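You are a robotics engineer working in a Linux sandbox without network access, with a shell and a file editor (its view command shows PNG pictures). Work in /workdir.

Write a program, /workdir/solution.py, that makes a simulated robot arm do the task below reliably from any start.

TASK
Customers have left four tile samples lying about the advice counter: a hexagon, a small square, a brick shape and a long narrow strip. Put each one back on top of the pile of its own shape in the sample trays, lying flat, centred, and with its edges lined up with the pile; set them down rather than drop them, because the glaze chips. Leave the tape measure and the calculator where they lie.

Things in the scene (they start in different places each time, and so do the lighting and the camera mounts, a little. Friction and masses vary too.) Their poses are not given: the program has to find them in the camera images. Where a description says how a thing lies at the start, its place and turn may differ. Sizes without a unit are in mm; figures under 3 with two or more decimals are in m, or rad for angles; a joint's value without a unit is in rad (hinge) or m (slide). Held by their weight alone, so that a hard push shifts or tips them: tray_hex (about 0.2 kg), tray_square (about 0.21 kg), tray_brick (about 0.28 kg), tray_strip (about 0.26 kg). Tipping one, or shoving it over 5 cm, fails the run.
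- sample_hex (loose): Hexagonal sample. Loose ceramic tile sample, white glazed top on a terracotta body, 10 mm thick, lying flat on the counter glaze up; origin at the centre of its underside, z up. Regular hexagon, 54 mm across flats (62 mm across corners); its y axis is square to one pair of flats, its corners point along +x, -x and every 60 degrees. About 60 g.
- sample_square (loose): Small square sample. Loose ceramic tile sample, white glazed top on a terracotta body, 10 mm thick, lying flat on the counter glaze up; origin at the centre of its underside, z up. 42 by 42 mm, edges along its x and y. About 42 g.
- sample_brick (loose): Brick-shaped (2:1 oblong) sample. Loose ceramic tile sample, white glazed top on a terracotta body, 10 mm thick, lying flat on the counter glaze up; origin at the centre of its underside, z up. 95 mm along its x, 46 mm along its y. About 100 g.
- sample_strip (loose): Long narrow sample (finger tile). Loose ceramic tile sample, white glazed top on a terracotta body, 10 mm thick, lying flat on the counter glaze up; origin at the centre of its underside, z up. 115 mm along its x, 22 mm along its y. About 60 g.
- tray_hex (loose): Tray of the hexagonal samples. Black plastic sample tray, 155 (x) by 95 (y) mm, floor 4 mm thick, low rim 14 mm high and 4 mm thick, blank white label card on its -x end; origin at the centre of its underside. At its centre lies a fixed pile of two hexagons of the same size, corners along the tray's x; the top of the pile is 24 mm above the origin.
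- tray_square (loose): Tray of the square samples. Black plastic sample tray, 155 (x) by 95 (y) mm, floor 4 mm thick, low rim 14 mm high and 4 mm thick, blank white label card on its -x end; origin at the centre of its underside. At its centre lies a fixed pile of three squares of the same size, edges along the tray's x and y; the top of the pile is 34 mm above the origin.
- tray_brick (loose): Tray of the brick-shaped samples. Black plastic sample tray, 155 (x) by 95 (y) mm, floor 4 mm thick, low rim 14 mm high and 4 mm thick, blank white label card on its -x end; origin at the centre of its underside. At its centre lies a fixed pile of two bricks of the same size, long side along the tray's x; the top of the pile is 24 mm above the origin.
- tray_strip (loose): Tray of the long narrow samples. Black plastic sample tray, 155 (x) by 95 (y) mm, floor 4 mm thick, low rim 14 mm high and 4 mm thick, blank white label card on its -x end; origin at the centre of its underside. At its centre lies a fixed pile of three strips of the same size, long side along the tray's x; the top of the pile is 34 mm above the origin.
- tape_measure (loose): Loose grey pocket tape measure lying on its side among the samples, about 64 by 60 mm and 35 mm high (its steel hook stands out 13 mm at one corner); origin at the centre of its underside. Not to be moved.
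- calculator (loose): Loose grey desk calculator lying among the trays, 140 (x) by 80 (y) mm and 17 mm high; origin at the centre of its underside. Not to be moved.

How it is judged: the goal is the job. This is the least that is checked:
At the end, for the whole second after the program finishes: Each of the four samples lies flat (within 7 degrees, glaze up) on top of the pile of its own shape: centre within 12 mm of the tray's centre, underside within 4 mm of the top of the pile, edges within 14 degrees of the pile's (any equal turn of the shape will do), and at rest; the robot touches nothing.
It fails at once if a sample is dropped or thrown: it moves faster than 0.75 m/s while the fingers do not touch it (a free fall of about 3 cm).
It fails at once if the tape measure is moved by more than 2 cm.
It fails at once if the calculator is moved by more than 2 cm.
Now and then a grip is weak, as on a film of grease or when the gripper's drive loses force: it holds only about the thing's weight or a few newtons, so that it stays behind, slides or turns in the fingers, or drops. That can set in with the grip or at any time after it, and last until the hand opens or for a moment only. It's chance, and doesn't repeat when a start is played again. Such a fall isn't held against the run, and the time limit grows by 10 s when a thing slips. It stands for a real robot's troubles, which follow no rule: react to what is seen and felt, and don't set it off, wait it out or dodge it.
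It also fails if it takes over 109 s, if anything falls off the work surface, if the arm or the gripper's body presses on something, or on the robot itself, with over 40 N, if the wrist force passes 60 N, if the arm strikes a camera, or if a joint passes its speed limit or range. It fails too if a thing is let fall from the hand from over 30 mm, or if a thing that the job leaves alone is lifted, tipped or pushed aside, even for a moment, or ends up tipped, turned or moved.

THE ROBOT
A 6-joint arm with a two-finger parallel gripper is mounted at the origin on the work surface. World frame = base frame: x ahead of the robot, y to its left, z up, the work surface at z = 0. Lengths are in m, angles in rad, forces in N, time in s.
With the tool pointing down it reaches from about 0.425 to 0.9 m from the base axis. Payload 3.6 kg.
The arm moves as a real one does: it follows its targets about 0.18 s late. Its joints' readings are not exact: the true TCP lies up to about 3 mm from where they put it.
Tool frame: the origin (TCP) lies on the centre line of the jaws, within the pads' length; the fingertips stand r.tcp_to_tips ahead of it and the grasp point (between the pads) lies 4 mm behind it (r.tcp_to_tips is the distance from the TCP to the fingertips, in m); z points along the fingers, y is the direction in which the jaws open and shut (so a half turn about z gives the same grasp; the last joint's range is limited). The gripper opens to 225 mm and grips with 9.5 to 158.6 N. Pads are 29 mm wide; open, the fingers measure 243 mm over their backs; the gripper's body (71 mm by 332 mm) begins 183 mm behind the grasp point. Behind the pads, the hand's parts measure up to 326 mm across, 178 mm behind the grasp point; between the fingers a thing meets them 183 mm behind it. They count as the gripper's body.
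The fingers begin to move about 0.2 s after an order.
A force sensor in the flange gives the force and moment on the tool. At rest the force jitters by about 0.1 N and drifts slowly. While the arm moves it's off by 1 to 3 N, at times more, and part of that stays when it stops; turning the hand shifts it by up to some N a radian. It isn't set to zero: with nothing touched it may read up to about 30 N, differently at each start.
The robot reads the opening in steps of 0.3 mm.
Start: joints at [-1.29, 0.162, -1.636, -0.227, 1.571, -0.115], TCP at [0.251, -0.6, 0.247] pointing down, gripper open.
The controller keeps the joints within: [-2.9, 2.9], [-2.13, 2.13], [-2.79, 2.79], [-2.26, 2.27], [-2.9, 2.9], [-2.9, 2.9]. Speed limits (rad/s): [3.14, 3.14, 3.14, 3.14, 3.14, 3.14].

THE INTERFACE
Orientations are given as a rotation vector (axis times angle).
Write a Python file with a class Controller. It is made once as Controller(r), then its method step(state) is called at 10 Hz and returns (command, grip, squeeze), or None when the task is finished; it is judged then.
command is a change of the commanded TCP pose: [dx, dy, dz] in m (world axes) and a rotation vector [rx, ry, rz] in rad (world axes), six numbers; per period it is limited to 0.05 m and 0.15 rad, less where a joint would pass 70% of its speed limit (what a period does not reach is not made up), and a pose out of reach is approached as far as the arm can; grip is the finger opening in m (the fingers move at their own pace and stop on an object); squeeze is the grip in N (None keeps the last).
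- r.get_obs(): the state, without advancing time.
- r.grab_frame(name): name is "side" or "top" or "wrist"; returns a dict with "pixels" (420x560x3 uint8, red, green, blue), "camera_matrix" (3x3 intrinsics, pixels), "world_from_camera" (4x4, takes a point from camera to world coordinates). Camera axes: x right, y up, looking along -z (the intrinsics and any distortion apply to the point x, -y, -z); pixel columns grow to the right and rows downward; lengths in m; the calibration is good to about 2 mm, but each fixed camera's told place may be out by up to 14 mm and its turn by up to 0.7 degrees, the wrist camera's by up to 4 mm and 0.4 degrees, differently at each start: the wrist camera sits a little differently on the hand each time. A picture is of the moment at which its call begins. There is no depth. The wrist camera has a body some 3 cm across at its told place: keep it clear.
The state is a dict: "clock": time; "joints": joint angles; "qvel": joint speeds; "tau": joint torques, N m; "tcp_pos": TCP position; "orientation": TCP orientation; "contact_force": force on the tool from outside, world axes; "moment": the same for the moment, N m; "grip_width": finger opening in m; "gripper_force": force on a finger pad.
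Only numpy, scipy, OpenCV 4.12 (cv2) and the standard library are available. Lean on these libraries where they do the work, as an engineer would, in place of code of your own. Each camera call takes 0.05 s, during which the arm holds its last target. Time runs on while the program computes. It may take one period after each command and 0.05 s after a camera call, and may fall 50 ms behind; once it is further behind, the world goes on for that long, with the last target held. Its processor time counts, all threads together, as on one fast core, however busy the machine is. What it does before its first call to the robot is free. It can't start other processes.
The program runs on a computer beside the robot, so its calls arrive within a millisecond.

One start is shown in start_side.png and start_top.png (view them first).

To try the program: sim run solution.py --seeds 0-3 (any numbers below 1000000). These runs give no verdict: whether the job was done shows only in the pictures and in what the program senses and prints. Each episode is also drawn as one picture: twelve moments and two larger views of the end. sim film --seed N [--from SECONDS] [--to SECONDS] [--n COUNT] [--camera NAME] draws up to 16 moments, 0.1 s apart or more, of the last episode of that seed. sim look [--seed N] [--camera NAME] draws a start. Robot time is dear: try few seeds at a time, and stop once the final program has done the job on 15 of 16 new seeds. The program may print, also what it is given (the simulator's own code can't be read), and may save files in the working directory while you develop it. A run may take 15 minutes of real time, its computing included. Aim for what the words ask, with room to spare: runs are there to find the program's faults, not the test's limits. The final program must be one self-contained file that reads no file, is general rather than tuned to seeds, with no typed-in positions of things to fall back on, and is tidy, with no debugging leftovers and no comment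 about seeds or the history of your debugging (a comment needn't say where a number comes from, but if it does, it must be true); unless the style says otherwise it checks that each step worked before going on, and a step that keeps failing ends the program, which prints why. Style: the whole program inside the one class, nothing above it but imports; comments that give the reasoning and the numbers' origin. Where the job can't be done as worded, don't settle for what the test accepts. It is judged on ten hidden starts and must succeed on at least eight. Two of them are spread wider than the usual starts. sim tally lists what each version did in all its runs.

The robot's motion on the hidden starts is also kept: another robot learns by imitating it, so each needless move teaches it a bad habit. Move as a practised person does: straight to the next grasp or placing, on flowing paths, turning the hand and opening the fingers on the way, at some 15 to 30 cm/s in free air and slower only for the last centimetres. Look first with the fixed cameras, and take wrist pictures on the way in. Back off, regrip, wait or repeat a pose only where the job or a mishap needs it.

View /workdir/start_side.png

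View /workdir/start_top.png

```bash
cd /workdir; ls -la; sim --help; nproc; python3 -c "import cv2,scipy,numpy;print(cv2.__version__,scipy.__version__,numpy.__version__)"
```

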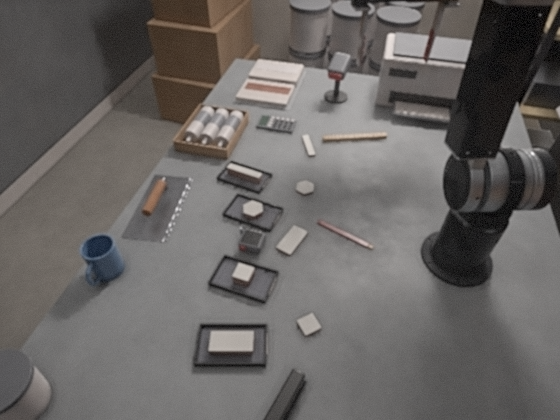

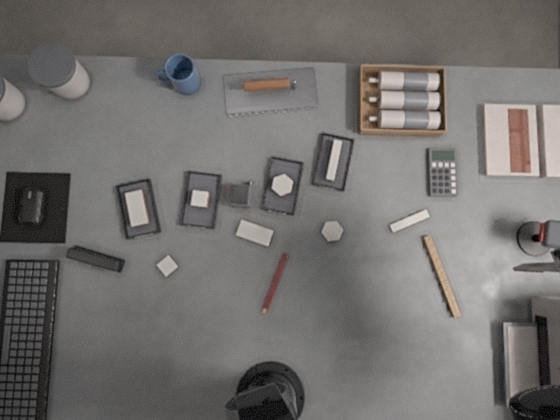

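```text
total 640
drwxr-xr-x  3 agent agent   4096 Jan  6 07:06 .
drwxr-xr-x 23 root  root    4096 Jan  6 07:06 ..
drwxr-xr-x  2 agent agent   4096 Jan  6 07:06 pics
-rw-r--r--  1 agent agent 328608 Jan  1  1970 start_side.png
-rw-r--r--  1 agent agent 309806 Jan  1  1970 start_top.png
usage: sim [-h] {run,look,film,tally} ...

positional arguments:
  {run,look,film,tally}

options:
  -h, --help            show this help message and exit
4
4.12.0 1.16.1 2.3.5
```

```bash
cd /workdir; for c in run look film tally; do sim $c --help; done; ls pics; sim look --seed 1; sim look --seed 2 --camera top; ls pics
```

```text
usage: sim run [-h] [--seeds SEEDS] [--film] program

positional arguments:
  program

options:
  -h, --help     show this help message and exit
  --seeds SEEDS
  --film
usage: sim look [-h] [--seed SEED] [--camera CAMERA]

options:
  -h, --help       show this help message and exit
  --seed SEED
  --camera CAMERA
usage: sim film [-h] [--seed SEED] [--from START] [--to STOP] [--n N]
                [--camera CAMERA]

options:
  -h, --help       show this help message and exit
  --seed SEED
  --from START
  --to STOP
  --n N
  --camera CAMERA
usage: sim tally [-h] [program]

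positional arguments:
  program

options:
  -h, --help  show this help message and exit
picture: /workdir/pics/look_1.png
picture: /workdir/pics/look_2.png
look_1.png
look_2.png
```

View /workdir/pics/look_1.png

View /workdir/pics/look_2.png

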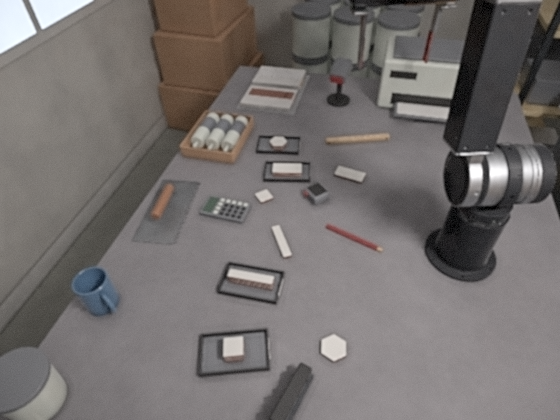

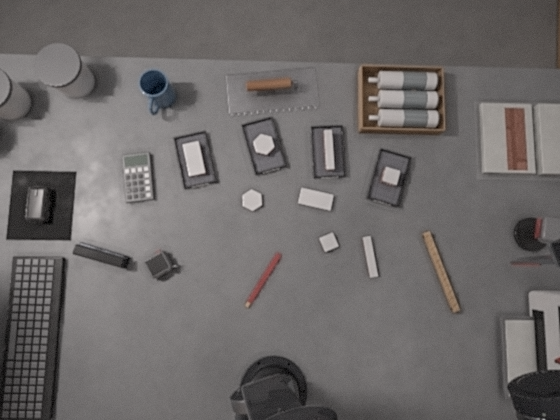

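```bash
cd /workdir; mkdir -p data; cat > probe.py <<'E'
import numpy as np, pickle, os, time
class Controller:
    def __init__(s,r):
        s.r=r
    def step(s,st):
        r=s.r
        d={n:r.grab_frame(n) for n in("top","side","wrist")}
        d['st']=st
        k=len(os.listdir('/workdir/data'))
        pickle.dump(d,open('/workdir/data/p%d_%d.pkl'%(time.time()*1000,os.getpid()),'wb'))
        np.set_printoptions(precision=4,suppress=True)
        print(st, r.tcp_to_tips, [a for a in dir(r) if a[0]!='_'])
        for n in("top","side","wrist"): print(n,{k:v for k,v in d[n].items() if k!='pixels'})
        return None
E
sim run probe.py --seeds 0-1; ls data pics
```

```text
seed 0: ran (1.45 s)
  peaks (forces smoothed over 0.04 s; joint_speed as a share of its limit): {'wrist_N': 0.29, 'joint_speed': 0.0}
  printed:
    {'clock': 0.0, 'joints': array([-1.2903,  0.1618, -1.6363, -0.2264,  1.5708, -0.1154]), 'qvel': array([ 0.0009, -0.0008, -0.0015, -0.0006, -0.0013, -0.0002]), 'tau': array([  0.0032, -59.6362,  40.7941, -11.073 ,   0.0038,   0.0025]), 'tcp_pos': array([ 0.2505, -0.5995,  0.2461]), 'orientation': array([-2.6144,  1.741 ,  0.0011]), 'contact_force': array([  6.8455,  13.2329, -22.17  ]), 'moment': array([ 0.4305, -0.0212,  0.1218]), 'gripper_force': 0.0, 'grip_width': 0.224924} 0.008 ['Unreachable', 'get_obs', 'grab_frame', 'tcp_to_tips']
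    top {'camera_matrix': array([[414.7736,   0.    , 288.288 ],
           [  0.    , 414.7736, 208.9429],
           [  0.    ,   0.    ,   1.    ]]), 'world_from_camera': array([[-0.013 ,  0.9926, -0.1211,  0.3665],
           [-0.9999, -0.0128,  0.0029, -0.0314],
           [ 0.0013,  0.1211,  0.9926,  1.1713],
           [ 0.    ,  0.    ,  0.    ,  1.    ]])}
    side {'camera_matrix': array([[393.9241,   0.    , 283.0369],
           [  0.    , 393.9241, 210.1178],
           [  0.    ,   0.    ,   1.    ]]), 'world_from_camera': array([[-0.9619,  0.2057, -0.1802,  0.2935],
           [-0.2729, -0.6758,  0.6847,  0.7513],
           [ 0.0191,  0.7078,  0.7062,  0.8323],
           [ 0.    ,  0.    ,  0.    ,  1.    ]])}
    wrist {'camera_matrix': array([[382.3299,   0.    , 283.0502],
           [  0.    , 382.3299, 209.4253],
           [  0.    ,   0.    ,   1.    ]]), 'world_from_camera': array([[-0.9228,  0.3743,  0.0909,  0.2867],
           [-0.3852, -0.8974, -0.215 , -0.6919],
           [ 0.0011, -0.2334,  0.9724,  0.5314],
           [ 0.    ,  0.    ,  0.    ,  1.    ]])}
seed 1: ran (1.45 s)
  peaks (forces smoothed over 0.04 s; joint_speed as a share of its limit): {'wrist_N': 0.29, 'joint_speed': 0.0}
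  printed:
    {'clock': 0.0, 'joints': array([-1.2903,  0.1619, -1.6363, -0.2264,  1.5708, -0.1153]), 'qvel': array([-0.0003,  0.0001, -0.0012,  0.    ,  0.0019,  0.0013]), 'tau': array([  0.0046, -59.6444,  40.7972, -11.072 ,   0.0107,   0.0058]), 'tcp_pos': array([ 0.2505, -0.5995,  0.246 ]), 'orientation': array([-2.6143,  1.741 ,  0.0011]), 'contact_force': array([  1.9915, -12.5613,  -5.7154]), 'moment': array([0.0458, 0.0087, 0.0187]), 'gripper_force': 0.0, 'grip_width': 0.224924} 0.008 ['Unreachable', 'get_obs', 'grab_frame', 'tcp_to_tips']
    top {'camera_matrix': array([[414.7736,   0.    , 288.288 ],
           [  0.    , 414.7736, 208.9429],
           [  0.    ,   0.    ,   1.    ]]), 'world_from_camera': array([[-0.0198,  0.9912, -0.1309,  0.3391],
           [-0.9998, -0.0207, -0.006 , -0.0178],
           [-0.0087,  0.1307,  0.9914,  1.1861],
           [ 0.    ,  0.    ,  0.    ,  1.    ]])}
    side {'camera_matrix': array([[393.9241,   0.    , 283.0369],
           [  0.    , 393.9241, 210.1178],
           [  0.    ,   0.    ,   1.    ]]), 'world_from_camera': array([[-0.9715,  0.1593, -0.1757,  0.2933],
           [-0.2369, -0.6896,  0.6843,  0.7648],
           [-0.0122,  0.7064,  0.7077,  0.8477],
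           [ 0.    ,  0.    ,  0.    ,  1.    ]])}
    wrist {'camera_matrix': array([[382.3299,   0.    , 283.0502],
           [  0.    , 382.3299, 209.4253],
           [  0.    ,   0.    ,   1.    ]]), 'world_from_camera': array([[-0.9228,  0.3743,  0.0909,  0.2867],
           [-0.3852, -0.8974, -0.215 , -0.6918],
           [ 0.0011, -0.2334,  0.9724,  0.5314],
           [ 0.    ,  0.    ,  0.    ,  1.    ]])}
2 run
data:
p1799219203754_1000.pkl
p1799219204368_999.pkl

pics:
look_1.png
look_2.png
```

```bash
cd /workdir; cat > probe.py <<'E'
import pickle, os, time
class Controller:
    def __init__(s,r):
        s.r=r
    def step(s,st):
        d={n:s.r.grab_frame(n) for n in("top","side","wrist")}
        d['st']=st
        f='/workdir/data/p%d_%d.pkl'%(time.time()*1000,os.getpid())
        pickle.dump(d,open(f,'wb')); print(f)
        return None
E
sim run probe.py --seeds 2-15 > probe.log; python3 - <<'E'
import re,os,glob,pickle,cv2,numpy as np
t=open('probe.log').read()
for s,f in re.findall(r'seed (\d+):.*?(/workdir/data/\S+pkl)',t,re.S): os.rename(f,'data/s%s.pkl'%s)
for f in glob.glob('data/p*.pkl'):
    d=pickle.load(open(f,'rb')); os.rename(f,'data/s%d.pkl'%(0 if d['top']['world_from_camera'][0,3]>.36 else 1))
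D=[pickle.load(open('data/s%d.pkl'%i,'rb')) for i in range(16)]
im=[d['top']['pixels'][60:360,40:520,::-1] for d in D]
cv2.imwrite('pics/tops.png',np.vstack([np.hstack(im[i*4:i*4+4]) for i in range(4)]))
cv2.imwrite('pics/w.png',np.hstack([D[0]['wrist']['pixels'][...,::-1],D[1]['wrist']['pixels'][...,::-1]]))
for d in D: print(d['top']['world_from_camera'][:3,3].round(3),d['wrist']['world_from_camera'][:3,3].round(4))
E
```

View /workdir/pics/tops.png

View /workdir/pics/w.png

```text
[ 0.366 -0.031  1.171] [ 0.2867 -0.6919  0.5314]
[ 0.339 -0.018  1.186] [ 0.2867 -0.6918  0.5314]
[ 0.358 -0.005  1.2  ] [ 0.2867 -0.6918  0.5314]
[ 0.37  -0.021  1.2  ] [ 0.2867 -0.6918  0.5314]
[ 0.342 -0.032  1.186] [ 0.2867 -0.6919  0.5314]
[ 0.353 -0.009  1.176] [ 0.2867 -0.6918  0.5314]
[ 0.377 -0.033  1.184] [ 0.2867 -0.6918  0.5314]
[ 0.334 -0.031  1.172] [ 0.2867 -0.6919  0.5314]
[ 0.375 -0.016  1.189] [ 0.2867 -0.6918  0.5314]
[ 0.359 -0.017  1.195] [ 0.2867 -0.6918  0.5313]
[ 0.381 -0.035  1.198] [ 0.2867 -0.6918  0.5314]
[ 0.346 -0.029  1.2  ] [ 0.2867 -0.6918  0.5314]
[ 0.359 -0.013  1.18 ] [ 0.2867 -0.6918  0.5314]
[ 0.377 -0.02   1.199] [ 0.2867 -0.6918  0.5314]
[ 0.373 -0.014  1.188] [ 0.2867 -0.6918  0.5314]
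[ 0.355 -0.017  1.197] [ 0.2867 -0.6918  0.5314]
```

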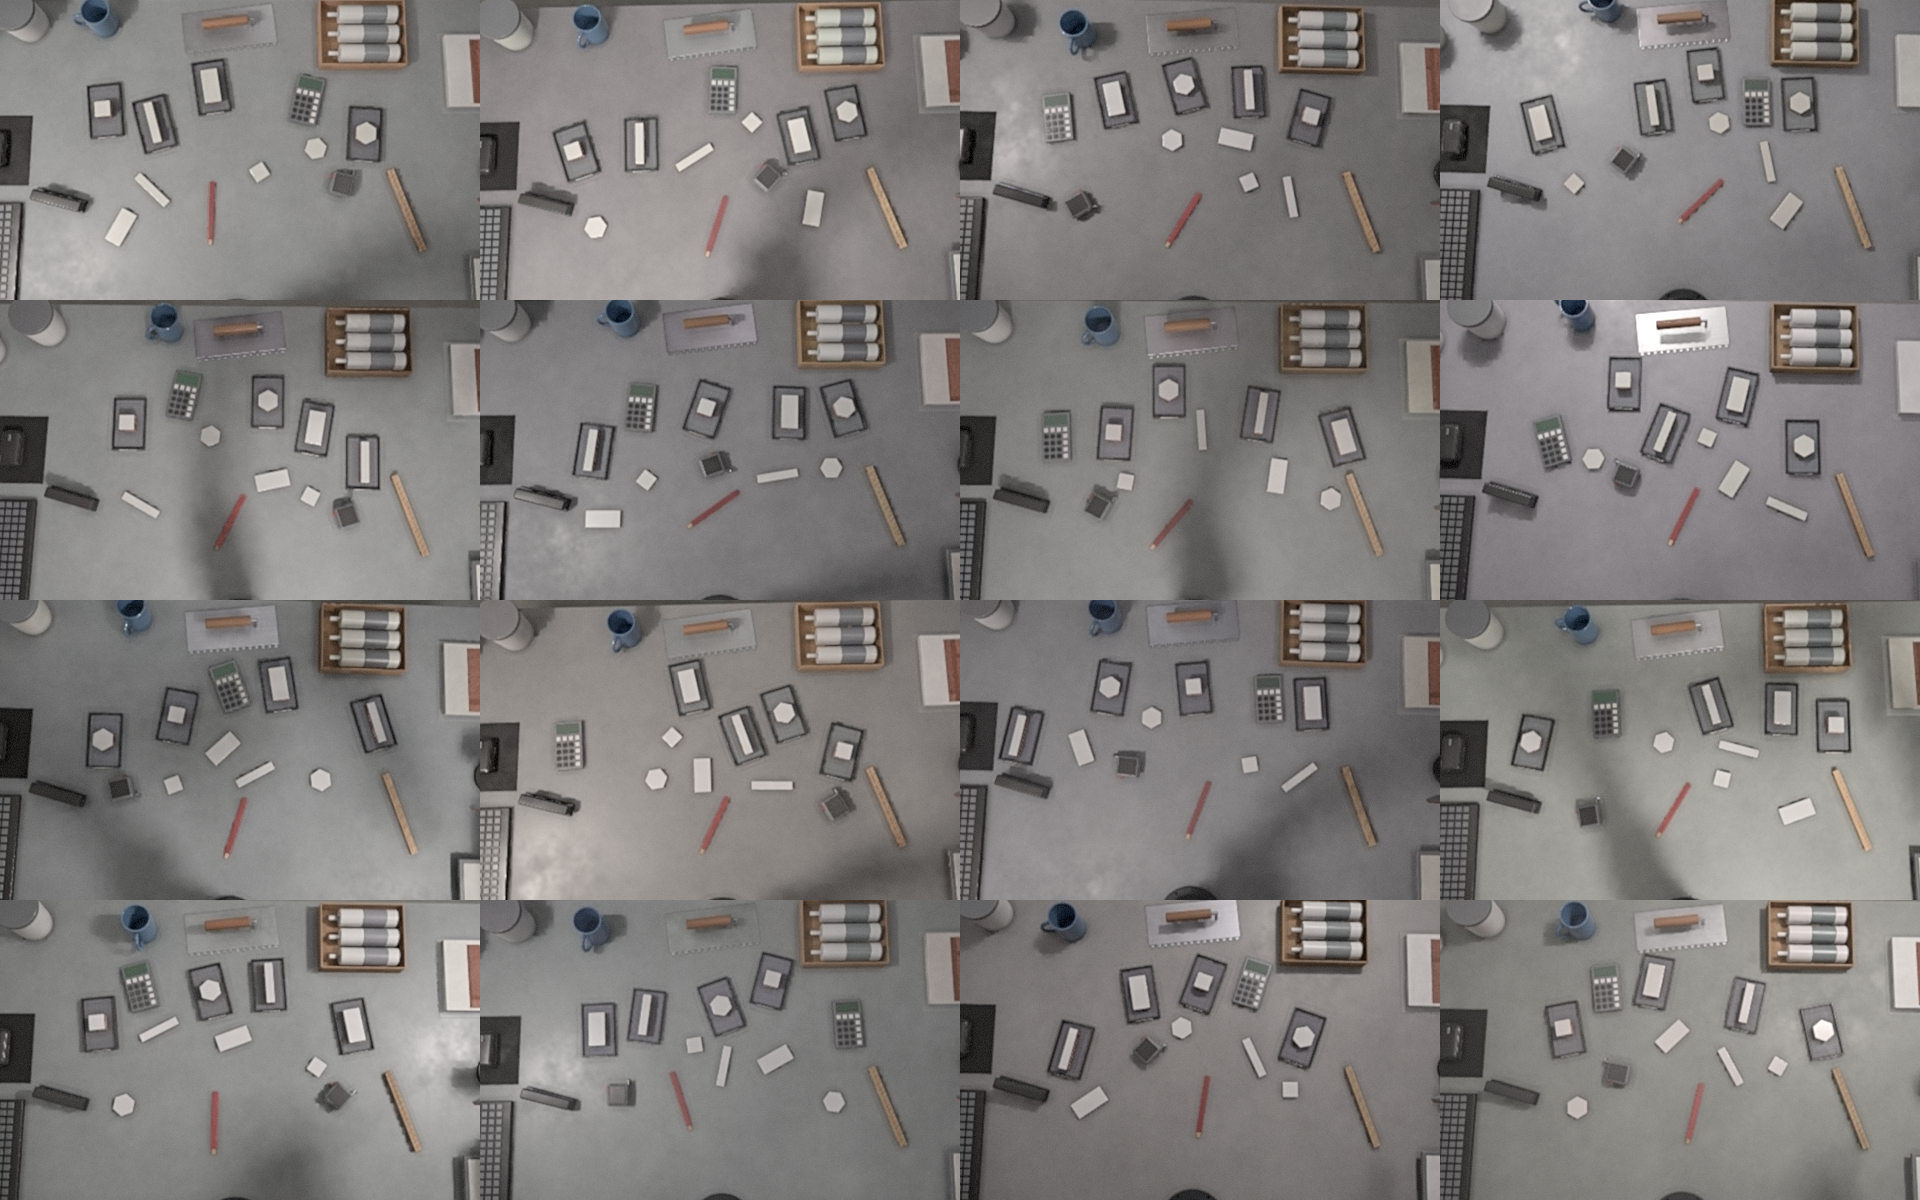

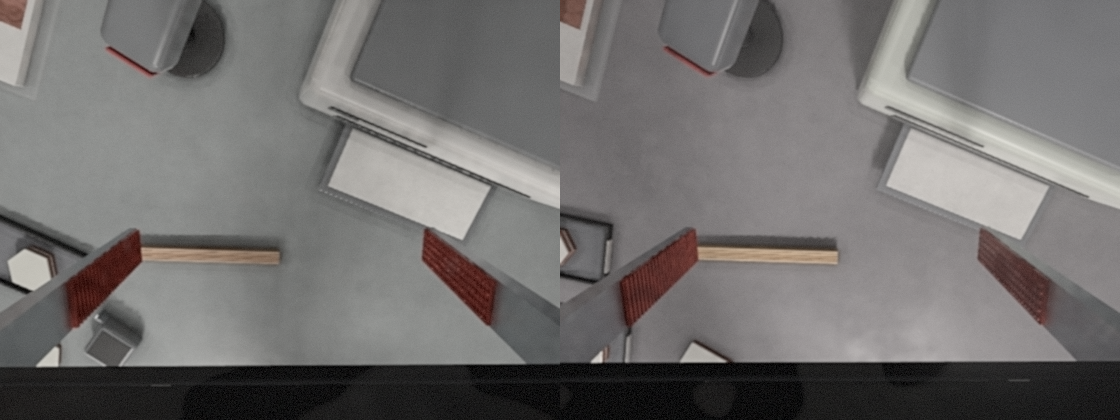

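```bash
cd /workdir; cat > v.py <<'E'
import pickle,cv2,numpy as np
from scipy.spatial.transform import Rotation as R
np.set_printoptions(precision=4,suppress=True)
D=[pickle.load(open('data/s%d.pkl'%i,'rb')) for i in range(16)]
im=[cv2.resize(D[i]['top']['pixels'][110:320,100:480,::-1],None,fx=2.6,fy=2.6,interpolation=cv2.INTER_CUBIC) for i in (3,6,12,14)]
cv2.imwrite('pics/z.png',np.vstack([np.hstack(im[:2]),np.hstack(im[2:])]))
im=[cv2.resize(np.hstack([D[i]['wrist']['pixels'][215:345,50:160,::-1],D[i]['wrist']['pixels'][215:345,405:515,::-1]]),None,fx=4,fy=4,interpolation=cv2.INTER_CUBIC) for i in (3,6,12,14)]
cv2.imwrite('pics/w.png',np.vstack([np.hstack(im[:2]),np.hstack(im[2:])]))
for d in D[:3]:
    T=np.eye(4);T[:3,:3]=R.from_rotvec(d['st']['orientation']).as_matrix();T[:3,3]=d['st']['tcp_pos']
    print(np.linalg.inv(T)@d['wrist']['world_from_camera'])
E
python3 v.py
```

View /workdir/pics/z.png

View /workdir/pics/w.png

```text
[[-0.0004  0.9726  0.2326  0.0989]
 [ 1.      0.0007 -0.001   0.0022]
 [-0.0012  0.2326 -0.9726 -0.2854]
 [ 0.      0.      0.      1.    ]]
[[-0.0004  0.9726  0.2325  0.0989]
 [ 1.      0.0007 -0.001   0.0022]
 [-0.0012  0.2325 -0.9726 -0.2854]
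 [ 0.      0.      0.      1.    ]]
[[-0.0004  0.9726  0.2325  0.0989]
 [ 1.      0.0007 -0.001   0.0022]
 [-0.0011  0.2325 -0.9726 -0.2854]
 [ 0.      0.      0.      1.    ]]
```

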